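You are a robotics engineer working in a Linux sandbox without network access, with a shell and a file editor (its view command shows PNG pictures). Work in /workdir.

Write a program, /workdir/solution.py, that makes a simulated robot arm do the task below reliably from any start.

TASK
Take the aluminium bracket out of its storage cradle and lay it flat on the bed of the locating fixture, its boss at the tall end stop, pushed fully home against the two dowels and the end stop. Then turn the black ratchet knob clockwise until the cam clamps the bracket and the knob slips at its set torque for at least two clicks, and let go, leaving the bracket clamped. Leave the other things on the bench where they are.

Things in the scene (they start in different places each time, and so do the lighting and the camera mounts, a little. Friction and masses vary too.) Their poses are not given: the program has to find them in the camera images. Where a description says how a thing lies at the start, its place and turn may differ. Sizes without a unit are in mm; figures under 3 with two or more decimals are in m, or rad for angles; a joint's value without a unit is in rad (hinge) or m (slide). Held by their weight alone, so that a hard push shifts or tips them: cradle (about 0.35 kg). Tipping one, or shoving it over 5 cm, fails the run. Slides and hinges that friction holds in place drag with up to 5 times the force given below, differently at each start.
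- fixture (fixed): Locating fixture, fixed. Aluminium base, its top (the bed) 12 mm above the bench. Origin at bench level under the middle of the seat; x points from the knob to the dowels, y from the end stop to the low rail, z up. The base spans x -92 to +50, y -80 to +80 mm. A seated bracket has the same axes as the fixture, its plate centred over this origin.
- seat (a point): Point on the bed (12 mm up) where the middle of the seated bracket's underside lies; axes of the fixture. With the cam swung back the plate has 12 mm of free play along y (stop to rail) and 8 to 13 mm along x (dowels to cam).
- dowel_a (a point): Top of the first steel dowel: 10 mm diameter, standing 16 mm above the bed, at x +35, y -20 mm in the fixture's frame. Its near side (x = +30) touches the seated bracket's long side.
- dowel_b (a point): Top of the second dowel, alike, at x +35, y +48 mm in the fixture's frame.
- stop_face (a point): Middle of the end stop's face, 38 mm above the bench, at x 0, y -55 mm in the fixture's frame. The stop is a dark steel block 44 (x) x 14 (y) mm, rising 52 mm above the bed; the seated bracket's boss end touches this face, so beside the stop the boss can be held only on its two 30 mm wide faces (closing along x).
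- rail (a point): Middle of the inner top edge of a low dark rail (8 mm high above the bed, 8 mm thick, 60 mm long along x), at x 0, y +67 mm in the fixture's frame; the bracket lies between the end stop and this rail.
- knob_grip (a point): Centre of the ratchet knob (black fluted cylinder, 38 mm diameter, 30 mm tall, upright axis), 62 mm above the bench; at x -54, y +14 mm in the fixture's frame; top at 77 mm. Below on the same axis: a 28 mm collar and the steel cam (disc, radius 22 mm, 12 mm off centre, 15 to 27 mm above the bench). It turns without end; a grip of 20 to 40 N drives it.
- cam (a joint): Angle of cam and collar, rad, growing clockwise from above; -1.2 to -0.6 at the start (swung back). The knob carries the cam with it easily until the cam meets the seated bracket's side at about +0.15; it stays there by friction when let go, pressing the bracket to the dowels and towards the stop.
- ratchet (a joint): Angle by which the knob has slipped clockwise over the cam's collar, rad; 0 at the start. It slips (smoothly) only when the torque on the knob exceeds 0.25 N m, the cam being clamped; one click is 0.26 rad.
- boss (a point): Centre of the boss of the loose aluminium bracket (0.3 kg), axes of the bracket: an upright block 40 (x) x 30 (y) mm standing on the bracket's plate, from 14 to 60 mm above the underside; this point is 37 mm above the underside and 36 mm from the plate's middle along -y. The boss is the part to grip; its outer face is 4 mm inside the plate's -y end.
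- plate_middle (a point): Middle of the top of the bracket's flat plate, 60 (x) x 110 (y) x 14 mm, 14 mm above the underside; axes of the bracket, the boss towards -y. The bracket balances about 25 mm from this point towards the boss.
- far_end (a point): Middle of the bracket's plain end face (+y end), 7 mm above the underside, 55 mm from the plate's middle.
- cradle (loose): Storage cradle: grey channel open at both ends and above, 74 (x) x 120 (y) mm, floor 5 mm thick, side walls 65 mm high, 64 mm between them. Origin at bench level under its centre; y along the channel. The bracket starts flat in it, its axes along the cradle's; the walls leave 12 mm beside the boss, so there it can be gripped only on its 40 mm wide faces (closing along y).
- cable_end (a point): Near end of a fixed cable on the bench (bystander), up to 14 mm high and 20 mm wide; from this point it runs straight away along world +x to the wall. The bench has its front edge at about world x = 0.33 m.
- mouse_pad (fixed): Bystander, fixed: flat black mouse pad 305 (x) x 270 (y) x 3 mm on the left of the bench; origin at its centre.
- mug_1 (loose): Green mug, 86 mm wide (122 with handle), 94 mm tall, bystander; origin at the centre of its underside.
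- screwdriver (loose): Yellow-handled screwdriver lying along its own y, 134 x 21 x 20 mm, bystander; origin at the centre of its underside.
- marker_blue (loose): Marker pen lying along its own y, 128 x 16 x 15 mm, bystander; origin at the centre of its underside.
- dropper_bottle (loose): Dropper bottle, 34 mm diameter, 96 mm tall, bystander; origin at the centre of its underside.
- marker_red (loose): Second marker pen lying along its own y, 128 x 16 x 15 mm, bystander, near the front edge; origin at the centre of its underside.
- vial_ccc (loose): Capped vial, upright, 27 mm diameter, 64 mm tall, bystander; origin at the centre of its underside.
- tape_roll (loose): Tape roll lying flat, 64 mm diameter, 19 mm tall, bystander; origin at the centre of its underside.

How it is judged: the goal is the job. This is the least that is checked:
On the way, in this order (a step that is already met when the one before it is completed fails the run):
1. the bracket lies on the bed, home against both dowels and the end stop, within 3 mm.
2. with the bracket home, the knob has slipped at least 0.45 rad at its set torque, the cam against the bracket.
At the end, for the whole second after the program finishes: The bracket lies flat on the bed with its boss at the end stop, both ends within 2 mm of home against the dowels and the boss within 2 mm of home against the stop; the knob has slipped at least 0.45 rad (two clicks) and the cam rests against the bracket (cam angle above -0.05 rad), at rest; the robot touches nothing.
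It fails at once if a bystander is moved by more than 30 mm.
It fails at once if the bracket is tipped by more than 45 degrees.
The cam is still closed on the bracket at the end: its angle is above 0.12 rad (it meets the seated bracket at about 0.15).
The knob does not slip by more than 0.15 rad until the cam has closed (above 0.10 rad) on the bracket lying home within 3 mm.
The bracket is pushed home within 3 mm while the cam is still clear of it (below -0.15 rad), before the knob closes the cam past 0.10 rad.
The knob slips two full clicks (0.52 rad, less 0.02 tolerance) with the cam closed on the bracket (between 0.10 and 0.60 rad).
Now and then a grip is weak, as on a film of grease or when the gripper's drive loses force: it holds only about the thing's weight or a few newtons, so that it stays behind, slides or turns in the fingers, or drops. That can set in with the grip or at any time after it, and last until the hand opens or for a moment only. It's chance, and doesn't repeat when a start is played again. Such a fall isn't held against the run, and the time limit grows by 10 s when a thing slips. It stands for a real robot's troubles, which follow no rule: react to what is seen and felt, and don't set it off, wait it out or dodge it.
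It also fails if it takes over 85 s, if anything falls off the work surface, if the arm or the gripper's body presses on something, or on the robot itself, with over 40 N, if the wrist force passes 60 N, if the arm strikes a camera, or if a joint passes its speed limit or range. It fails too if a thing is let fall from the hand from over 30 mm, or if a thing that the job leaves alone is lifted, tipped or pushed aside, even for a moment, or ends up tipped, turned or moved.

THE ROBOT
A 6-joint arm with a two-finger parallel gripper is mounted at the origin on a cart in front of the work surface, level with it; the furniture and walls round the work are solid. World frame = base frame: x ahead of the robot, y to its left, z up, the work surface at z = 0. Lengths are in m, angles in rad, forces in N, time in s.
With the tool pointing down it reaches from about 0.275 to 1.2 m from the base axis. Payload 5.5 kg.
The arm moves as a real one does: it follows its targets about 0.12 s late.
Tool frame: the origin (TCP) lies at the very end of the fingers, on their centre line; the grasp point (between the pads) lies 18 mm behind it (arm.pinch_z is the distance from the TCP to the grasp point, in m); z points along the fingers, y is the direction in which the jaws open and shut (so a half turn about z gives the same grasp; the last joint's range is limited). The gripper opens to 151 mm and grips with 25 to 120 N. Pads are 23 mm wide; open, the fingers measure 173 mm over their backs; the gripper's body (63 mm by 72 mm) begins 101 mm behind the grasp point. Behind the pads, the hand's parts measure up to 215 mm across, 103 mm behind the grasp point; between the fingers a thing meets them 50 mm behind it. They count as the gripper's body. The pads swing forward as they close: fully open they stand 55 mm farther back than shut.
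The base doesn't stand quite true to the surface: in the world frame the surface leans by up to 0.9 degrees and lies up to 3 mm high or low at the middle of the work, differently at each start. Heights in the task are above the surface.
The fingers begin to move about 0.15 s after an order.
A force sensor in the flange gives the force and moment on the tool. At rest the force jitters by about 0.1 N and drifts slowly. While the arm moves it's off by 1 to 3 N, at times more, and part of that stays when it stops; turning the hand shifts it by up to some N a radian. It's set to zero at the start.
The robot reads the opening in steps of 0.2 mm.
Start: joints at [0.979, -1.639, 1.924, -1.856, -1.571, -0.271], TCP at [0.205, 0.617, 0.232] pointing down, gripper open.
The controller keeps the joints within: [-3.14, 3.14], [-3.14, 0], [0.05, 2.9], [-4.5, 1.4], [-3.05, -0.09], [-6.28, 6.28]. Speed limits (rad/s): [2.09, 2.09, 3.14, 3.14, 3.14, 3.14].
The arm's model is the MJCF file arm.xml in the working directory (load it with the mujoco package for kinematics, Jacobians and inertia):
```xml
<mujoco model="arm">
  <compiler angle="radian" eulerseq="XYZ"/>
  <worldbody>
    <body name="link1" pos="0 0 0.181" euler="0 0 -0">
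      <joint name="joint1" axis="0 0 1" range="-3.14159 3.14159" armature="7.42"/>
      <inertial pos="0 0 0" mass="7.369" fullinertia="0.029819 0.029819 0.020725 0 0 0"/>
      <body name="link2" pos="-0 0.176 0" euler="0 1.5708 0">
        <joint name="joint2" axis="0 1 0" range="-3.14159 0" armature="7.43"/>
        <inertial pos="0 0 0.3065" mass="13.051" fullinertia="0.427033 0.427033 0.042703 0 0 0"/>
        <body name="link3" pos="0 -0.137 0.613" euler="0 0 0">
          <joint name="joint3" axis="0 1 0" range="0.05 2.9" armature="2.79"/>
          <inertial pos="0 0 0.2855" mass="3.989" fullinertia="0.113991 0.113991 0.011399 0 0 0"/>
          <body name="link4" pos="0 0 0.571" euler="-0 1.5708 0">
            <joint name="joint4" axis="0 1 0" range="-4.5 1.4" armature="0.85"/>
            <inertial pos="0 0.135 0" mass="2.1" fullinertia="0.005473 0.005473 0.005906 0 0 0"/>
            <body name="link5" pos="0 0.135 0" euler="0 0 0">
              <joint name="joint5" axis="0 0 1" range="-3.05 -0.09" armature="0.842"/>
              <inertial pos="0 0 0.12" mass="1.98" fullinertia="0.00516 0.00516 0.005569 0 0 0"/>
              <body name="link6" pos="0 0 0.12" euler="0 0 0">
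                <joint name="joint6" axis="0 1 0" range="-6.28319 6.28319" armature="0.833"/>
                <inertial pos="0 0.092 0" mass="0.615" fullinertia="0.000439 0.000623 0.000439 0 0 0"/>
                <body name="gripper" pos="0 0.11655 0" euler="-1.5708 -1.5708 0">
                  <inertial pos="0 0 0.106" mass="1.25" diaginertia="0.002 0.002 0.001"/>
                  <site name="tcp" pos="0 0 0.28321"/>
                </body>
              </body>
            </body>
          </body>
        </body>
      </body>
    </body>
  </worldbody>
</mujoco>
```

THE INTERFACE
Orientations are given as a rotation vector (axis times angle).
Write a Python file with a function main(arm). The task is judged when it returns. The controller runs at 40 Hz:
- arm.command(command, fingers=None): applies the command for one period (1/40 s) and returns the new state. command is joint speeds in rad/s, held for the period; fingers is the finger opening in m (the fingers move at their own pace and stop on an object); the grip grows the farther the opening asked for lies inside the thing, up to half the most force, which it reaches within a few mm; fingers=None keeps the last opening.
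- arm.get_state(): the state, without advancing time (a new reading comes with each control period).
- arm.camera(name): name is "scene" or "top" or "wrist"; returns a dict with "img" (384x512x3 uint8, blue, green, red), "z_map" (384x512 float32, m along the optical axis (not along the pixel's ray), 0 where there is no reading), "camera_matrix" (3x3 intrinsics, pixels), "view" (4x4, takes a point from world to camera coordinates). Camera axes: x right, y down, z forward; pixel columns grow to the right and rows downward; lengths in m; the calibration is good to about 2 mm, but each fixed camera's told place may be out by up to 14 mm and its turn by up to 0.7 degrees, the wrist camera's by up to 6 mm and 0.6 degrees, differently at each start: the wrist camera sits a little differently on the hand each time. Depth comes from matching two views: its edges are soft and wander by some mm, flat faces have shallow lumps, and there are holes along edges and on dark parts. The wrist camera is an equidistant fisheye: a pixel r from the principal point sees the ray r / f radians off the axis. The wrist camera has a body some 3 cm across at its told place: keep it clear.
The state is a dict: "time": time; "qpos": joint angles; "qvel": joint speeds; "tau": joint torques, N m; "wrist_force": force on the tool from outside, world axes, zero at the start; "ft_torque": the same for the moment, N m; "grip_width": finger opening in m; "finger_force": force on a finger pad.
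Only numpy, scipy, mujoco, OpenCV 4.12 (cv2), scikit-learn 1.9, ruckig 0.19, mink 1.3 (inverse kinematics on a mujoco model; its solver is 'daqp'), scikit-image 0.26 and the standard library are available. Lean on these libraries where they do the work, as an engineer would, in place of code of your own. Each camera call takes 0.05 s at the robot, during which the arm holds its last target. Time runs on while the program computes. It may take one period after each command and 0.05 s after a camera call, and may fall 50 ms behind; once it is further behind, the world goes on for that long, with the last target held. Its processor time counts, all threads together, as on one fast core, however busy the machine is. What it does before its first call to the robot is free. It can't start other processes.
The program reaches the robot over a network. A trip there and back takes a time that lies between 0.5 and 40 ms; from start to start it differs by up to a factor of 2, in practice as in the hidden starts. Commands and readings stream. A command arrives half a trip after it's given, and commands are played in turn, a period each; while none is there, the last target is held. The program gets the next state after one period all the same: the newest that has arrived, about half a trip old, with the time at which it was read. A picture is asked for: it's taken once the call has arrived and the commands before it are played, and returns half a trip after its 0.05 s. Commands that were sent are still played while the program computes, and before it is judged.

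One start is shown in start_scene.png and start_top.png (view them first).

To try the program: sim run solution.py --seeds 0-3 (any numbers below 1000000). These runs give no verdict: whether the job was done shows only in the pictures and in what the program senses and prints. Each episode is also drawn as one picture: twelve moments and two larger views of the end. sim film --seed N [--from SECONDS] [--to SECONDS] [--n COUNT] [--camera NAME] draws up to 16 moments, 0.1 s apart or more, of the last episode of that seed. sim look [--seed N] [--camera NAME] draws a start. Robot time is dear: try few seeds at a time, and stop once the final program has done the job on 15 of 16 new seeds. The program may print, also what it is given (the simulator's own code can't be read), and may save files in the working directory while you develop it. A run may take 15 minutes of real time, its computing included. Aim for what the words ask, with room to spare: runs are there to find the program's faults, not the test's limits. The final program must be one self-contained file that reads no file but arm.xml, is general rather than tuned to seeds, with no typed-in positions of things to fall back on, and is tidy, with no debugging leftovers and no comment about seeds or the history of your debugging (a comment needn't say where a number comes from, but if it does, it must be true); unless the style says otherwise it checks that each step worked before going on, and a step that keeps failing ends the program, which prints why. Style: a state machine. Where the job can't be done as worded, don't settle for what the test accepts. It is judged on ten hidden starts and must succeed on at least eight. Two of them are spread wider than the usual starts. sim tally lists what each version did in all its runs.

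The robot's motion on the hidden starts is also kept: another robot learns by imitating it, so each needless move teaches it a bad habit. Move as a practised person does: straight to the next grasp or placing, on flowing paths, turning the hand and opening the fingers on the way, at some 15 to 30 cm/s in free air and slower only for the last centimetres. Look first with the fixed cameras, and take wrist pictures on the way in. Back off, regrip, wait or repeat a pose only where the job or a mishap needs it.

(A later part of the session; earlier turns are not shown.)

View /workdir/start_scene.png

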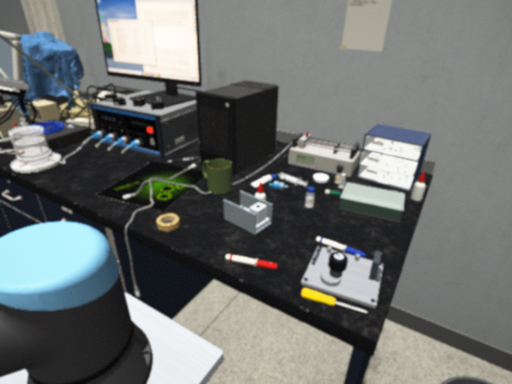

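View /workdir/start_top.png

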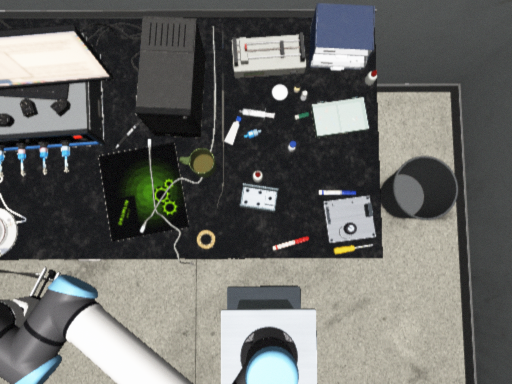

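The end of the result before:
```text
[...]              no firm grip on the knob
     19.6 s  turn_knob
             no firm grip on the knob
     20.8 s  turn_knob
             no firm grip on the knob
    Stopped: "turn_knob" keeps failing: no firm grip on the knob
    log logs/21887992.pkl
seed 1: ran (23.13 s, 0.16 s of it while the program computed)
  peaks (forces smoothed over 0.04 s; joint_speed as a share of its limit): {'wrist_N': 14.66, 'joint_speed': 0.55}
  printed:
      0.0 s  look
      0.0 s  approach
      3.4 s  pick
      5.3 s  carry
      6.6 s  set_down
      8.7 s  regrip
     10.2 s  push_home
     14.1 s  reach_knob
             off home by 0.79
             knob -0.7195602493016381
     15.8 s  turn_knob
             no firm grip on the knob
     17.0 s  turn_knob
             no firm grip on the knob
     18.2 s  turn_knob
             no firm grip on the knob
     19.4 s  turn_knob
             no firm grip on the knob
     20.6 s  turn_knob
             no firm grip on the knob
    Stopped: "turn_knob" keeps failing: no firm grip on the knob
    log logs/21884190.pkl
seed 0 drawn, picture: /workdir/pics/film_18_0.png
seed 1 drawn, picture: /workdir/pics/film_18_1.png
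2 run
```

```bash
cd /workdir; cat > lg.py <<'E'
exec(open('solution.py').read())
import sys,pickle
np.set_printoptions(suppress=True,linewidth=200)
log,shots=pickle.load(open(sys.argv[1],'rb'));t0,t1,k=float(sys.argv[2]),float(sys.argv[3]),int(sys.argv[4])
class A:
    def get_state(s):return log[0][0]
h=Hand(A());F=shots[-1][3]['fixture'];R=F[:3,:3];pp=None
for i,(s,c,f,x,z) in enumerate(log):
    T=h.forward(s['qpos']);v=0 if pp is None else norm(T[:3,3]-pp[0])/max(s['time']-pp[1],1e-3);pp=T[:3,3],s['time']
    if t0<=s['time']<=t1 and i%k==0:
        L=inv(F)@T;w=np.r_[s['wrist_force'],s['ft_torque']]-z
        print(f"{s['time']:.2f}",(L[:3,3]*1000).round(1),f"{yaw_of(L):.3f} v{v*1000:.0f}",'tgt',(apply(inv(F),x[:3])*1000).round(1),'F',(w[:3]@R).round(1),'M',(w[3:]@R).round(2),f"w{s['grip_width']*1000:.1f} ff{s['finger_force']:.0f}")
E
python lg.py logs/21887992.pkl 2.8 17 3
```

View /workdir/pics/film_18_0.png

```text
2.85 [-141.   355.1  178.6] 0.970 v280 tgt [-113.1  330.9  175.8] F [ 3.  -1.6  0.4] M [-0.02 -0.08 -0.03] w48.0 ff0
2.92 [-125.1  341.6  177.1] 0.950 v280 tgt [-97.1 317.3 174.3] F [ 4.1 -0.  -0.9] M [ 0.   -0.09 -0.02] w48.0 ff0
3.00 [-109.1  328.   175.5] 0.931 v279 tgt [-81.2 303.7 172.7] F [ 2.5 -2.6  0.1] M [-0.   -0.1  -0.03] w48.0 ff0
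3.08 [-93.2 314.4 174. ] 0.911 v281 tgt [-65.2 290.1 171.2] F [2.3 1.  0.5] M [ 0.01 -0.1  -0.03] w48.0 ff0
3.22 [-66.8 291.8 171.4] 0.878 v168 tgt [-49.8 277.2 169.7] F [ 4.  -2.5  0.6] M [-0.21 -0.32 -0.01] w48.0 ff0
3.29 [-57.7 283.9 170.4] 0.867 v178 tgt [-35.6 267.  168.4] F [ 1.5  0.1 -0.7] M [ 0.1   0.13 -0.01] w48.0 ff0
3.37 [-45.5 274.6 169.4] 0.857 v211 tgt [-23.3 260.9 167.3] F [-0.4 -1.6 -0.6] M [-0.09  0.02 -0.  ] w48.0 ff0
3.44 [-32.8 266.6 168.3] 0.853 v191 tgt [-14.5 257.8 165.2] F [-0.3 -0.3  0.6] M [-0.14 -0.07 -0.  ] w48.0 ff0
3.52 [-22.  261.2 166.7] 0.857 v148 tgt [-10.3 256.1 159.9] F [ 0.9  0.6 -0.7] M [-0.1 -0.2 -0. ] w48.0 ff0
3.59 [-14.5 258.  163.3] 0.860 v106 tgt [ -9.4 255.4 150.4] F [0.6 0.8 0.4] M [-0.08 -0.24 -0.01] w48.0 ff0
3.67 [-10.8 256.3 156.6] 0.862 v113 tgt [ -9.4 255.3 137.3] F [0.1 0.1 1. ] M [-0.04 -0.13  0.01] w48.0 ff0
3.74 [ -9.5 255.6 146.2] 0.862 v154 tgt [ -9.3 255.3 122.4] F [-0.4 -0.   0.5] M [-0.01 -0.05 -0.  ] w48.0 ff0
3.82 [ -9.1 255.4 133.1] 0.863 v184 tgt [ -9.3 255.2 107.4] F [1.9 0.7 0.5] M [-0.02 -0.09 -0.01] w48.0 ff0
3.89 [ -9.  255.3 118.7] 0.863 v196 tgt [ -9.3 255.2  92.5] F [ 0.5  0.9 -0.8] M [ 0.01 -0.02 -0.01] w48.0 ff0
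3.97 [ -9.1 255.2 103.8] 0.863 v197 tgt [ -9.3 255.1  79. ] F [-0.4  0.4 -1.1] M [ 0.02 -0.03  0.01] w48.0 ff0
4.04 [ -9.2 255.2  89.6] 0.863 v186 tgt [ -9.2 255.1  68.2] F [-0.2  0.6 -0.1] M [ 0.01 -0.03 -0.02] w48.0 ff0
4.12 [ -9.3 255.1  77. ] 0.863 v158 tgt [ -9.2 255.1  59. ] F [ 1.3 -0.6 -0.7] M [ 0.   -0.05  0.01] w48.0 ff0
4.19 [ -9.3 255.1  66.5] 0.863 v133 tgt [ -9.2 255.   51. ] F [ 0.4 -0.2 -0.7] M [ 0.   -0.01 -0.01] w48.0 ff0
4.27 [ -9.2 255.1  57.6] 0.863 v112 tgt [ -9.2 255.   44. ] F [ 0.7 -0.2 -0.5] M [-0.01 -0.05 -0.03] w48.0 ff0
4.34 [ -9.3 255.   49.7] 0.863 v100 tgt [ -9.2 255.   38.8] F [-0.9 -0.2 -1.7] M [-0.01  0.    0.  ] w48.0 ff0
4.42 [ -9.3 255.   43.2] 0.863 v78 tgt [ -9.2 255.   36.6] F [-1.   1.  -1.2] M [-0.01 -0.01 -0.  ] w48.0 ff0
4.49 [ -9.4 255.   39. ] 0.863 v45 tgt [ -9.2 255.   36.3] F [ 0.1  0.9 -0.8] M [ 0.02 -0.03 -0.02] w48.0 ff0
4.57 [ -9.4 255.   37.1] 0.863 v17 tgt [ -9.2 255.   36.3] F [ 0.3  0.4 -0.3] M [ 0.   -0.03  0.  ] w48.0 ff0
4.64 [ -9.3 255.   36.5] 0.863 v5 tgt [ -9.2 255.   36.3] F [-0.   0.1  0.1] M [-0.01 -0.01  0.01] w48.0 ff0
4.72 [ -9.2 255.   36.4] 0.863 v1 tgt [ -9.2 255.   36.3] F [-0.4  0.5  0.1] M [-0.02 -0.02  0.  ] w40.4 ff0
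4.79 [ -9.1 254.9  36.4] 0.863 v4 tgt [ -9.2 255.   36.3] F [-12.1  -2.2  35.9] M [-0.02  4.44  0.03] w28.9 ff35
4.87 [ -8.6 255.   36.8] 0.863 v1 tgt [ -9.2 255.   36.3] F [-0.7  0.5  6.2] M [0.03 0.01 0.01] w27.9 ff62
4.94 [ -8.6 255.   36.8] 0.863 v1 tgt [ -9.2 255.   37.2] F [0.2 0.7 4.6] M [ 0.06 -0.18  0.01] w27.9 ff62
5.02 [ -9. 255.  37.] 0.863 v10 tgt [ -9.2 255.   40.8] F [-0.3  0.1 -3.3] M [ 0.01 -0.04 -0.01] w27.9 ff61
5.09 [ -9.7 255.   38.5] 0.863 v33 tgt [ -9.3 255.1  48.7] F [-0.5  0.4 -5.5] M [-0.03  0.01  0.  ] w27.9 ff61
5.17 [ -9.9 255.1  43.4] 0.863 v84 tgt [ -9.3 255.2  61.1] F [-0.6 -1.8 -5.4] M [-0.05 -0.05 -0.01] w28.3 ff48
5.24 [-10.  255.1  52.4] 0.863 v137 tgt [ -9.4 255.4  76.5] F [ 0.6 -0.1 -5.9] M [-0.04 -0.06 -0.  ] w27.3 ff68
5.32 [ -9.9 255.3  65.3] 0.863 v185 tgt [ -9.5 255.5  93. ] F [ 0.4  0.6 -7.2] M [-0.02 -0.07 -0.  ] w27.3 ff68
5.39 [ -9.7 255.4  80.5] 0.863 v210 tgt [ -9.6 255.7 109.5] F [-0.4  1.1 -5.4] M [-0.04 -0.08 -0.02] w27.3 ff68
5.47 [ -9.7 255.6  96.6] 0.863 v216 tgt [ -9.7 255.8 125.1] F [-1.   0.6 -3.9] M [ 0.   -0.05  0.  ] w27.3 ff68
5.54 [ -9.6 255.7 112.7] 0.863 v210 tgt [ -9.7 255.1 137.8] F [-0.1  0.7 -3.1] M [-0.02 -0.05 -0.01] w27.3 ff68
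5.62 [ -9.5 255.4 127.2] 0.861 v183 tgt [ -9.8 251.6 146.2] F [-1.1  1.3 -2.4] M [ 0.1  -0.03  0.01] w27.3 ff68
5.69 [ -9.5 253.5 138.5] 0.855 v139 tgt [ -9.7 243.7 150.3] F [ 0.2  1.5 -1.7] M [ 0.21 -0.04  0.01] w27.3 ff68
5.77 [ -9.5 248.4 145.9] 0.838 v116 tgt [ -9.7 231.2 151.3] F [ 0.3  2.1 -2.4] M [ 0.34 -0.02 -0.01] w27.3 ff68
5.84 [ -9.5 239.3 149.4] 0.808 v145 tgt [ -9.6 214.4 151.3] F [ 1.6  2.  -3.2] M [ 0.35 -0.08 -0.01] w27.3 ff68
5.92 [ -9.6 225.8 150.6] 0.764 v199 tgt [ -9.5 194.4 151.3] F [ 1.6  1.1 -2.7] M [ 0.25 -0.06 -0.03] w27.3 ff68
5.99 [ -9.5 208.5 151. ] 0.709 v244 tgt [ -9.4 173.5 151.3] F [ 1.6  3.2 -3.2] M [ 0.18 -0.07  0.01] w27.3 ff68
6.07 [ -9.4 188.9 151. ] 0.646 v268 tgt [ -9.3 152.5 151.3] F [ 0.7  1.9 -3. ] M [ 0.07 -0.08 -0.02] w27.3 ff68
6.14 [ -9.3 168.3 151.1] 0.579 v277 tgt [ -9.2 131.5 151.3] F [ 0.3  0.4 -2.7] M [-0.01 -0.1  -0.02] w27.3 ff68
6.22 [ -9.2 147.5 151.1] 0.512 v279 tgt [ -9.1 110.5 151.3] F [ 1.8 -3.  -3. ] M [-0.05 -0.1  -0.01] w27.3 ff68
6.29 [ -9.1 126.5 151.1] 0.445 v280 tgt [ -9.   89.5 151.3] F [ 0.5 -2.3 -2.5] M [-0.04 -0.08 -0.05] w27.3 ff68
6.37 [ -9.  105.6 151.1] 0.377 v280 tgt [ -8.8  68.5 151.3] F [ 1.4 -1.8 -4.1] M [-0.06 -0.11 -0.03] w27.3 ff68
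6.44 [ -8.8  84.6 151.1] 0.309 v279 tgt [ -8.7  47.5 151.4] F [ 1.1 -1.2 -4.9] M [-0.07 -0.1  -0.04] w27.3 ff68
6.52 [ -8.7  63.6 151.1] 0.241 v280 tgt [ -8.6  26.6 151.4] F [ 0.7 -3.4 -4.9] M [-0.08 -0.08 -0.04] w27.3 ff68
6.66 [ -8.6  29.  151.1] 0.131 v167 tgt [ -8.5   7.5 151.4] F [ 3.8 -3.1 -3.6] M [-0.53 -0.14 -0.04] w27.3 ff68
6.73 [ -8.7  17.4 151. ] 0.093 v169 tgt [ -7.7  -7.5 151.9] F [ 2.  -2.1 -3.6] M [ 0.13 -0.04 -0.04] w27.3 ff68
6.81 [ -8.3   3.6 151.3] 0.052 v184 tgt [ -6.1 -17.2 153.1] F [ 2.4 -3.9 -4.3] M [-0.23 -0.01 -0.03] w27.3 ff68
6.88 [ -7.2  -8.5 152. ] 0.023 v148 tgt [ -4.4 -22.4 153.5] F [ 3.  -3.5 -2.2] M [-0.4  -0.09 -0.05] w27.3 ff68
6.96 [ -5.7 -16.9 152.8] 0.011 v98 tgt [ -3.6 -24.3 150.4] F [ 1.6 -5.1 -2.9] M [-0.51 -0.08 -0.03] w27.3 ff68
7.03 [ -4.3 -21.7 151.8] 0.008 v58 tgt [ -3.4 -24.8 142.5] F [ 3.3 -5.  -2.7] M [-0.42 -0.13 -0.04] w27.3 ff68
7.11 [ -3.5 -23.9 147.2] 0.007 v83 tgt [ -3.3 -24.9 130.9] F [ 1.5 -2.8 -1.3] M [-0.3  -0.11 -0.05] w27.3 ff68
7.18 [ -3.3 -24.6 138.4] 0.006 v135 tgt [ -3.2 -25.2 117.6] F [ 1.8 -2.4 -1.8] M [-0.21 -0.1  -0.06] w27.3 ff68
7.26 [ -3.2 -25.  126.8] 0.006 v162 tgt [ -3.1 -25.4 104.4] F [ 1.9 -2.6 -3.3] M [-0.21 -0.09 -0.05] w27.3 ff68
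7.40 [ -3.7 -25.1 107.2] 0.006 v93 tgt [ -3.  -25.6  92.7] F [-0.  -0.4 -0.4] M [0.07 0.09 0.  ] w27.3 ff68
7.47 [ -3.1 -25.4  99.5] 0.006 v115 tgt [ -2.9 -25.7  83. ] F [ 0.7 -0.1 -0.7] M [ 0.01 -0.06 -0.  ] w27.3 ff68
7.55 [ -3.1 -25.5  90.1] 0.006 v125 tgt [ -2.9 -25.7  75.6] F [ 0.7  0.3 -1.8] M [ 0.03 -0.01  0.02] w27.3 ff68
7.62 [ -3.1 -25.5  81.5] 0.006 v105 tgt [ -2.9 -25.7  70.5] F [ 0.1 -0.3 -3.4] M [ 0.03 -0.01  0.01] w27.3 ff68
7.70 [ -3.3 -25.5  74.7] 0.006 v82 tgt [ -2.9 -25.6  66. ] F [ 0.1 -0.1 -2.7] M [0.03 0.02 0.01] w27.3 ff68
7.78 [ -3.3 -25.5  69.4] 0.007 v66 tgt [ -3.  -25.6  61.5] F [ 0.2  0.3 -1.7] M [0.06 0.02 0.  ] w27.3 ff68
7.85 [ -3.2 -25.5  64.7] 0.007 v61 tgt [ -3.  -25.5  57. ] F [ 0.9 -0.4 -0.9] M [0.03 0.01 0.01] w27.3 ff68
7.92 [ -3.2 -25.4  60.2] 0.007 v60 tgt [ -3.  -25.5  52.6] F [ 0.2  0.1 -1.2] M [ 0.03  0.02 -0.02] w27.3 ff68
8.00 [ -3.3 -25.4  55.7] 0.007 v58 tgt [ -3.  -25.5  49.6] F [-0.3 -0.9 -1.2] M [ 0.02  0.04 -0.01] w27.3 ff68
8.07 [ -3.4 -25.3  51.9] 0.007 v46 tgt [ -3.  -25.5  48.4] F [ 0.5  0.6 -2.1] M [0.06 0.05 0.01] w27.3 ff68
8.15 [ -3.5 -25.3  49.5] 0.007 v26 tgt [ -3.  -25.5  47.6] F [-0.1 -0.5 -1.6] M [ 0.04  0.07 -0.02] w27.3 ff68
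8.22 [ -3.4 -25.3  48.1] 0.007 v14 tgt [ -3.  -25.5  46.9] F [-0.  -0.8 -0.7] M [0.03 0.05 0.01] w27.3 ff68
8.30 [ -3.3 -25.3  47.2] 0.007 v11 tgt [ -3.  -25.5  46.1] F [ 0.3 -0.8 -1. ] M [0.01 0.07 0.  ] w27.3 ff68
8.38 [ -2.9 -25.5  46.9] 0.007 v10 tgt [ -3.1 -25.4  46.9] F [-1.4  0.1 11.5] M [ 0.45  0.79 -0.02] w27.3 ff69
8.45 [ -2.6 -25.6  46.9] 0.007 v2 tgt [ -3.1 -25.4  46.9] F [-0.7 -0.4  7.8] M [0.02 0.38 0.01] w27.3 ff69
8.53 [ -2.8 -25.6  47. ] 0.007 v2 tgt [ -3.1 -25.4  46.9] F [ 0.1 -1.4  3.5] M [-0.27 -0.05  0.04] w27.3 ff68
8.60 [ -3.1 -25.4  46.9] 0.007 v4 tgt [ -3.1 -25.4  46.9] F [ 0.  -0.9  2.1] M [ 0.06  0.05 -0.  ] w32.8 ff0
8.68 [ -3.1 -25.4  46.9] 0.007 v1 tgt [ -3.1 -25.4  47.3] F [-0.1 -1.1  1.9] M [ 0.07  0.04 -0.  ] w33.0 ff0
8.75 [ -3.1 -25.4  47.1] 0.007 v4 tgt [ -3.1 -25.4  49.7] F [ 0.2 -0.7  1.4] M [0.06 0.01 0.  ] w33.0 ff0
8.82 [ -3.3 -25.3  48.3] 0.007 v24 tgt [ -3.2 -25.3  56. ] F [-0.1 -0.5  0.1] M [0.05 0.04 0.01] w33.0 ff0
8.90 [ -3.4 -25.2  52.1] 0.007 v65 tgt [ -3.2 -25.2  65.1] F [ 0.2 -1.3 -0.3] M [0.05 0.05 0.01] w33.0 ff0
8.97 [ -3.4 -25.2  58.9] 0.007 v104 tgt [ -3.3 -25.1  75. ] F [ 0.9 -2.3  1.4] M [ 0.04  0.01 -0.  ] w33.0 ff0
9.05 [ -3.3 -25.1  67.8] 0.007 v122 tgt [ -3.3 -25.   83.5] F [-0.6 -2.   0.8] M [0.06 0.07 0.01] w33.0 ff0
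9.12 [ -3.2 -25.1  76.8] 0.007 v117 tgt [ -3.3 -25.   88.7] F [ 0.4 -0.4  2.8] M [0.08 0.04 0.01] w33.0 ff0
9.20 [ -3.  -25.2  84. ] 0.007 v85 tgt [ -3.3 -25.   90.3] F [ 0.7 -1.4  2.4] M [ 0.08  0.03 -0.01] w36.8 ff0
9.28 [ -3.  -25.1  88.2] 0.010 v42 tgt [ -3.3 -25.   90.4] F [ 0.1 -0.3  3.4] M [0.09 0.05 0.02] w48.6 ff0
9.35 [ -3.1 -25.1  89.8] 0.023 v15 tgt [ -3.3 -25.   90.4] F [ 1.3 -0.1  1.3] M [0.1  0.02 0.01] w55.9 ff0
9.43 [ -3.2 -25.   90.3] 0.056 v5 tgt [ -3.3 -25.   90.4] F [-0.2 -0.7  1.7] M [ 0.03  0.05 -0.01] w56.1 ff0
9.50 [ -3.2 -25.   90.4] 0.113 v2 tgt [ -3.3 -24.9  90.4] F [-0.   0.   0.7] M [ 0.11  0.03 -0.  ] w56.1 ff0
9.57 [ -3.3 -25.   90.4] 0.198 v1 tgt [ -3.2 -24.9  90.4] F [-0.   0.3  1.2] M [0.11 0.06 0.03] w56.1 ff0
9.65 [ -3.2 -24.9  90.4] 0.306 v1 tgt [ -3.2 -24.9  90.4] F [ 0.8 -0.7  1.8] M [0.08 0.05 0.02] w56.1 ff0
9.72 [ -3.2 -24.9  90.4] 0.428 v1 tgt [ -3.2 -24.9  90.4] F [-0.3  1.1  0.3] M [0.14 0.04 0.02] w56.1 ff0
9.80 [ -3.2 -24.9  90.4] 0.556 v1 tgt [ -3.1 -24.9  90.4] F [-0.6  2.4  1.7] M [0.17 0.04 0.04] w56.1 ff0
9.88 [ -3.2 -24.9  90.4] 0.686 v1 tgt [ -3.1 -24.9  90.4] F [-1.9  2.2  1.5] M [0.16 0.07 0.04] w56.1 ff0
9.95 [ -3.1 -24.9  90.4] 0.817 v1 tgt [ -3.1 -24.9  90.4] F [-2.3  2.9  0.7] M [0.17 0.08 0.06] w56.1 ff0
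10.03 [ -3.1 -24.9  90.4] 0.948 v1 tgt [ -3.  -24.9  90.4] F [-3.6  4.9 -1. ] M [0.22 0.13 0.07] w56.1 ff0
10.10 [ -3.1 -24.9  90.4] 1.079 v1 tgt [ -3.  -24.8  90.4] F [-2.2  4.   2.2] M [0.24 0.12 0.05] w56.1 ff0
10.24 [ -3.  -24.8  90.4] 1.286 v1 tgt [ -3.  -24.9  90.4] F [-5.1  4.3  1.8] M [0.25 0.16 0.08] w56.1 ff0
10.32 [ -3.  -24.9  90.4] 1.355 v1 tgt [ -3.  -25.2  90.4] F [-4.5  2.8  1.4] M [0.22 0.2  0.08] w56.1 ff0
10.39 [ -3.  -25.   90.4] 1.432 v3 tgt [ -3.  -25.3  90.4] F [-5.2  4.6  0. ] M [0.26 0.19 0.06] w56.1 ff0
10.47 [ -3.  -25.2  90.4] 1.496 v3 tgt [ -3.  -25.3  90.1] F [0.4 1.9 0.2] M [ 0.04 -0.06  0.02] w56.1 ff0
10.54 [ -2.9 -25.3  90.3] 1.539 v5 tgt [ -3.  -25.3  87.6] F [-0.3  0.4  1. ] M [0.02 0.01 0.  ] w56.1 ff0
10.62 [ -2.8 -25.4  89. ] 1.560 v25 tgt [ -2.9 -25.4  81.5] F [-0.5  0.2  1.9] M [0.02 0.01 0.  ] w56.1 ff0
10.69 [ -2.7 -25.5  85.3] 1.568 v63 tgt [ -2.9 -25.5  73. ] F [0.1 0.8 2.7] M [ 0.03 -0.    0.01] w56.1 ff0
10.77 [ -2.6 -25.6  78.8] 1.571 v97 tgt [ -2.9 -25.6  64. ] F [-1.7 -0.1  2.1] M [ 0.02  0.   -0.01] w56.1 ff0
10.84 [ -2.7 -25.6  70.6] 1.572 v113 tgt [ -2.8 -25.7  55. ] F [-0.9  0.1  0.9] M [ 0.04  0.01 -0.  ] w56.1 ff0
10.92 [ -2.7 -25.7  61.8] 1.573 v118 tgt [ -2.8 -25.7  46.6] F [0.2 0.4 0.3] M [0.03 0.01 0.01] w56.1 ff0
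10.99 [ -2.7 -25.7  53.1] 1.573 v113 tgt [ -2.7 -25.8  40.6] F [-0.7  0.6 -0.1] M [ 0.01 -0.02 -0.  ] w56.1 ff0
11.07 [ -2.9 -25.7  45.7] 1.573 v89 tgt [ -2.7 -25.8  38.3] F [-0.7  0.5 -0.5] M [0.01 0.02 0.03] w56.1 ff0
11.14 [ -3.  -25.7  40.9] 1.573 v50 tgt [ -2.7 -25.8  38. ] F [-2.1 -0.3  0.4] M [0.02 0.03 0.01] w56.1 ff0
11.22 [ -2.9 -25.7  38.8] 1.573 v19 tgt [ -2.7 -25.8  38. ] F [-1.9  0.4 -1. ] M [0.02 0.   0.01] w56.1 ff0
11.29 [ -2.8 -25.8  38.2] 1.573 v5 tgt [ -2.7 -25.8  38. ] F [ 0.  -0.2  0.5] M [-0.03 -0.01 -0.01] w56.1 ff0
11.37 [ -2.7 -25.8  38. ] 1.573 v2 tgt [ -2.7 -25.8  38. ] F [-0.2 -0.1  0.8] M [-0.03  0.01  0.  ] w56.1 ff0
11.44 [ -2.7 -25.8  38. ] 1.573 v0 tgt [ -2.7 -25.8  38. ] F [ 0.2 -0.1  0.5] M [-0.02  0.01 -0.01] w52.3 ff0
11.52 [ -2.7 -25.8  38. ] 1.573 v1 tgt [ -2.7 -25.8  38. ] F [ 5.5 -0.2  2.7] M [-0.33 -2.04  0.02] w40.4 ff2
11.59 [ -2.3 -26.   38.4] 1.573 v2 tgt [ -2.7 -25.8  38. ] F [1.3 0.6 5.9] M [ 0.03 -0.12 -0.02] w38.4 ff63
11.67 [ -2.3 -26.   38.4] 1.573 v0 tgt [ -2.6 -26.2  38. ] F [1.  0.2 5.7] M [ 0.03 -0.05 -0.01] w38.4 ff63
11.74 [ -2.3 -26.2  38.4] 1.573 v3 tgt [ -2.3 -28.   38. ] F [0.4 2.2 7.3] M [ 0.67  0.29 -0.03] w38.4 ff63
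11.82 [ -2.1 -27.1  38.4] 1.573 v17 tgt [ -1.9 -30.2  38. ] F [0.7 2.4 6.6] M [ 0.66  0.21 -0.03] w38.4 ff63
11.89 [ -1.8 -28.8  38.4] 1.572 v26 tgt [ -1.5 -32.4  38. ] F [2.  2.  6.4] M [ 0.62  0.22 -0.02] w38.4 ff63
11.97 [ -1.4 -30.8  38.4] 1.572 v28 tgt [ -1.1 -34.4  38. ] F [1.2 2.6 6.3] M [ 0.63  0.2  -0.02] w38.4 ff63
12.04 [ -1.  -32.9  38.4] 1.571 v27 tgt [ -1. -35.  38.] F [0.8 1.6 6.4] M [ 0.54  0.18 -0.02] w38.4 ff63
12.12 [ -0.7 -34.3  38.4] 1.571 v15 tgt [ -0.9 -35.1  38. ] F [1.3 2.2 7. ] M [ 0.53  0.19 -0.04] w38.4 ff63
12.19 [ -0.6 -34.9  38.4] 1.571 v6 tgt [ -0.6 -35.3  38.1] F [0.8 2.1 6.3] M [ 0.54  0.25 -0.03] w38.4 ff63
12.27 [ -0.4 -35.2  38.4] 1.571 v3 tgt [ -0.4 -35.4  38.2] F [-0.   1.7  5.9] M [ 0.49  0.33 -0.01] w38.4 ff63
12.34 [ -0.3 -35.3  38.4] 1.571 v2 tgt [ -0.3 -35.5  38.2] F [-0.   2.2  5.4] M [ 0.43  0.36 -0.  ] w38.4 ff63
12.42 [ -0.2 -35.5  38.5] 1.571 v3 tgt [ -0.1 -35.7  38.3] F [-0.7  1.9  4.5] M [0.36 0.35 0.  ] w38.4 ff63
12.49 [ -0.  -35.6  38.5] 1.571 v2 tgt [  0.1 -35.8  38.3] F [-0.   2.2  4.7] M [0.34 0.31 0.02] w38.4 ff63
12.57 [  0.1 -35.8  38.5] 1.571 v2 tgt [  0.3 -36.   38.3] F [-0.4  2.5  4.4] M [0.43 0.48 0.04] w38.4 ff63
12.64 [  0.2 -35.9  38.5] 1.571 v2 tgt [  0.5 -36.1  38.4] F [-1.6  2.8  6. ] M [0.59 0.94 0.13] w38.4 ff63
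12.72 [  0.3 -36.   38.5] 1.571 v2 tgt [  0.6 -36.3  38.4] F [-2.9  3.2  6.2] M [0.73 1.33 0.24] w38.4 ff63
12.79 [  0.4 -36.1  38.5] 1.571 v3 tgt [  0.8 -36.4  38.5] F [-3.5  3.8  6.9] M [0.81 1.67 0.34] w38.4 ff63
12.87 [  0.5 -36.1  38.5] 1.571 v1 tgt [  0.9 -36.5  38.6] F [-4.7  4.4  8.2] M [1.24 2.11 0.34] w38.4 ff63
12.94 [  0.5 -36.1  38.5] 1.571 v1 tgt [  1.  -36.6  38.7] F [-5.1  5.1  8.2] M [1.48 2.31 0.37] w38.4 ff64
13.02 [  0.6 -36.2  38.5] 1.572 v1 tgt [  1.1 -36.7  38.8] F [-4.8  5.8  7.8] M [1.67 2.37 0.37] w38.4 ff63
13.09 [  0.6 -36.2  38.6] 1.572 v1 tgt [  1.2 -36.8  38.9] F [-5.3  6.2  7. ] M [1.8  2.38 0.38] w38.4 ff63
13.17 [  0.6 -36.2  38.6] 1.572 v0 tgt [  1.3 -36.9  38.9] F [-5.3  6.5  6.6] M [1.91 2.4  0.36] w38.4 ff63
13.24 [  0.6 -36.2  38.6] 1.572 v1 tgt [  1.4 -36.9  39. ] F [-5.3  6.4  6. ] M [2.01 2.44 0.39] w38.4 ff63
13.32 [  0.7 -36.3  38.6] 1.573 v0 tgt [  1.5 -37.   39. ] F [-5.1  6.3  5.7] M [2.11 2.53 0.41] w38.4 ff63
13.39 [  0.7 -36.3  38.6] 1.573 v1 tgt [  1.6 -37.1  39.1] F [-5.5  6.9  5.8] M [2.21 2.62 0.43] w38.4 ff63
13.47 [  0.8 -36.3  38.6] 1.573 v1 tgt [  1.7 -37.1  39.1] F [-6.4  7.3  5.3] M [2.31 2.74 0.44] w38.4 ff63
13.54 [  0.8 -36.3  38.6] 1.573 v1 tgt [  1.8 -37.2  39.2] F [-6.8  7.3  5.6] M [2.45 2.83 0.46] w38.4 ff63
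13.62 [  0.8 -36.3  38.6] 1.573 v1 tgt [  1.8 -37.2  39.2] F [-6.7  7.6  5.3] M [2.51 2.91 0.47] w38.4 ff63
13.69 [  0.9 -36.4  38.6] 1.574 v1 tgt [  1.9 -37.3  39.3] F [-6.7  8.1  5.5] M [2.6  2.97 0.45] w38.4 ff63
13.77 [  0.9 -36.4  38.7] 1.574 v0 tgt [  2.  -37.3  39.3] F [-7.1  8.   5.3] M [2.69 3.05 0.47] w38.4 ff63
13.84 [  0.9 -36.4  38.7] 1.574 v1 tgt [  2.  -37.3  39.4] F [-7.2  8.   4.9] M [2.76 3.18 0.45] w38.4 ff63
13.92 [  1.  -36.4  38.7] 1.574 v1 tgt [  2.1 -37.4  39.4] F [-7.8  8.2  5. ] M [2.81 3.23 0.43] w38.4 ff63
13.99 [  1.  -36.4  38.7] 1.574 v0 tgt [  2.1 -37.4  39.4] F [-7.9  8.4  5.4] M [2.9  3.37 0.42] w38.4 ff63
14.07 [  1.  -36.4  38.7] 1.575 v0 tgt [  2.1 -37.4  39.4] F [-8.2  8.7  5.1] M [2.93 3.42 0.41] w38.4 ff63
14.14 [  1.  -36.4  38.7] 1.575 v1 tgt [  2.1 -37.4  39.4] F [-3.9  5.8 -2.6] M [1.9  2.13 0.44] w39.0 ff40
14.22 [  1.9 -37.2  39.2] 1.574 v18 tgt [  2.1 -37.4  39.4] F [0.8 0.3 1.7] M [-0.04 -0.06 -0.02] w50.0 ff0
14.29 [  2.1 -37.4  39.4] 1.574 v2 tgt [  2.1 -37.4  40.3] F [0.4 1.  1. ] M [ 0.02 -0.01 -0.01] w55.9 ff0
14.37 [  2.  -37.3  39.8] 1.574 v9 tgt [  2.1 -37.4  43.9] F [0.1 0.7 0.7] M [ 0.04 -0.01 -0.01] w56.1 ff0
14.44 [  1.9 -37.3  41.8] 1.574 v38 tgt [  2.1 -37.3  51.6] F [ 1.   0.5 -0.9] M [ 0.   -0.03 -0.01] w56.1 ff0
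14.52 [  1.8 -37.2  46.7] 1.574 v81 tgt [  2.  -37.2  61.9] F [0.7 0.9 0.1] M [-0.01 -0.01 -0.01] w56.1 ff0
14.66 [  2.3 -37.3  59.7] 1.574 v70 tgt [  2.  -37.1  72.8] F [ 0.8  0.3 -0.6] M [-0.01 -0.08 -0.02] w56.1 ff0
14.73 [  1.8 -37.1  66.4] 1.574 v104 tgt [  1.8 -36.9  82.1] F [0.6 0.  0.1] M [ 0.01  0.   -0.01] w56.1 ff0
14.81 [  1.9 -37.   75.2] 1.574 v118 tgt [  0.7 -35.8  87.8] F [1.3 1.  2.6] M [-0.02 -0.04  0.  ] w56.1 ff0
14.88 [  1.5 -36.5  82.8] 1.574 v92 tgt [ -3.  -32.4  89.8] F [ 1.8 -1.1  0.9] M [-0.1  -0.16 -0.02] w56.1 ff0
14.96 [ -0.5 -34.6  87.4] 1.574 v71 tgt [ -9.9 -26.1  90. ] F [ 1.3 -0.3  2. ] M [-0.13 -0.19 -0.03] w56.1 ff0
15.03 [ -5.4 -30.2  89.3] 1.574 v109 tgt [-19.4 -17.4  90. ] F [ 2.  -1.5  1.5] M [-0.15 -0.18  0.  ] w56.1 ff0
15.11 [-12.9 -23.3  89.9] 1.573 v149 tgt [-29.8  -7.9  90. ] F [ 1.1 -0.1  2. ] M [-0.12 -0.12  0.01] w56.1 ff0
15.18 [-22.2 -14.7  90.1] 1.573 v176 tgt [-39.6   1.1  90.1] F [1.4 1.2 1.2] M [-0.04 -0.11 -0.02] w56.1 ff0
15.26 [-32.1  -5.7  90.1] 1.572 v176 tgt [-47.4   8.2  90.1] F [0.5 0.  0.4] M [ 0.04  0.02 -0.  ] w56.1 ff0
15.33 [-40.9   2.4  90.1] 1.572 v150 tgt [-51.9  12.4  90. ] F [-1.6  1.  -0.8] M [ 0.12  0.14 -0.  ] w56.1 ff0
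15.41 [-47.5   8.4  90.1] 1.571 v101 tgt [-53.5  13.9  88.5] F [-0.8  0.1  0.9] M [0.15 0.16 0.01] w56.1 ff0
15.48 [-51.2  11.9  89.4] 1.571 v55 tgt [-53.7  14.   83.6] F [-1.8  0.3  1.5] M [ 0.12  0.17 -0.  ] w56.1 ff0
15.56 [-52.7  13.3  86.6] 1.571 v52 tgt [-53.7  13.9  75.7] F [ 0.2 -1.   1.4] M [ 0.05  0.06 -0.  ] w56.1 ff0
15.63 [-53.1  13.7  80.9] 1.571 v89 tgt [-53.6  13.9  66.8] F [1.  0.5 1. ] M [ 0.05  0.01 -0.01] w56.1 ff0
15.71 [-53.3  13.8  73.2] 1.571 v108 tgt [-53.6  13.8  59. ] F [1.1 1.1 2.1] M [ 0.05 -0.01 -0.02] w56.1 ff0
15.78 [-53.5  13.8  65.1] 1.571 v104 tgt [-53.5  13.7  54.5] F [ 0.2  0.9 -0.5] M [0.   0.01 0.  ] w56.1 ff0
15.86 [-53.7  13.8  58.7] 1.571 v75 tgt [-53.5  13.7  53.2] F [-0.6  0.4 -0.6] M [ 0.01  0.04 -0.01] w56.1 ff0
15.93 [-53.8  13.9  55. ] 1.571 v37 tgt [-53.5  13.7  53.1] F [-0.2  1.3 -0.6] M [ 0.05  0.03 -0.  ] w56.1 ff0
16.01 [-53.7  13.8  53.6] 1.571 v12 tgt [-53.5  13.7  53.1] F [-0.6  0.9  0.6] M [ 0.02  0.02 -0.  ] w56.1 ff0
16.08 [-53.6  13.8  53.2] 1.571 v3 tgt [-53.5  13.7  53.1] F [ 0.3 -0.7  0.6] M [ 0.01 -0.01 -0.01] w56.1 ff0
16.16 [-53.6  13.7  53.1] 1.571 v1 tgt [-53.5  13.7  53.1] F [-0.1 -0.1  0.7] M [-0.01 -0.01  0.01] w56.1 ff0
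16.23 [-53.5  13.7  53.1] 1.571 v1 tgt [-53.5  13.7  53.1] F [ 0.  -0.2  0.7] M [ 0.01 -0.01 -0.01] w48.2 ff0
16.31 [-53.5  13.7  53.1] 1.571 v4 tgt [-53.5  13.7  53.1] F [ 0.7  0.2 13.8] M [ 0.4  -0.53 -0.01] w36.8 ff23
16.38 [-53.2  13.6  53.6] 1.571 v2 tgt [-53.5  13.7  53.1] F [-5.3  1.6 13.6] M [0.98 1.85 0.02] w35.0 ff60
16.46 [-53.2  13.6  53.6] 1.571 v0 tgt [-53.5  13.7  53.1] F [-4.7  1.4 13. ] M [ 0.93  1.75 -0.  ] w35.0 ff60
16.53 [-53.2  13.6  53.6] 1.571 v0 tgt [-53.5  13.7  53.1] F [-5.1  1.3 13. ] M [ 0.92  1.72 -0.  ] w35.0 ff60
16.61 [-53.2  13.6  53.6] 1.571 v1 tgt [-53.5  13.7  53.1] F [-4.6  1.7 12.5] M [0.92 1.74 0.01] w35.0 ff60
16.68 [-53.2  13.6  53.6] 1.571 v1 tgt [-53.5  13.7  53.1] F [-5.   1.7 12.5] M [ 0.92  1.73 -0.01] w35.0 ff60
16.76 [-53.2  13.6  53.6] 1.571 v0 tgt [-53.5  13.7  53.1] F [-4.9  1.8 12.8] M [ 0.94  1.73 -0.01] w35.0 ff60
16.83 [-53.2  13.6  53.6] 1.571 v0 tgt [-53.5  13.7  53.1] F [-5.   1.7 12.6] M [ 0.94  1.72 -0.01] w35.0 ff60
16.91 [-53.2  13.6  53.6] 1.571 v1 tgt [-53.5  13.7  53.1] F [-4.6  1.6 13. ] M [ 0.95  1.72 -0.01] w35.0 ff60
16.98 [-53.2  13.6  53.6] 1.571 v1 tgt [-53.5  13.7  53.1] F [-4.5  1.9 13.1] M [ 0.92  1.72 -0.02] w35.0 ff60
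```

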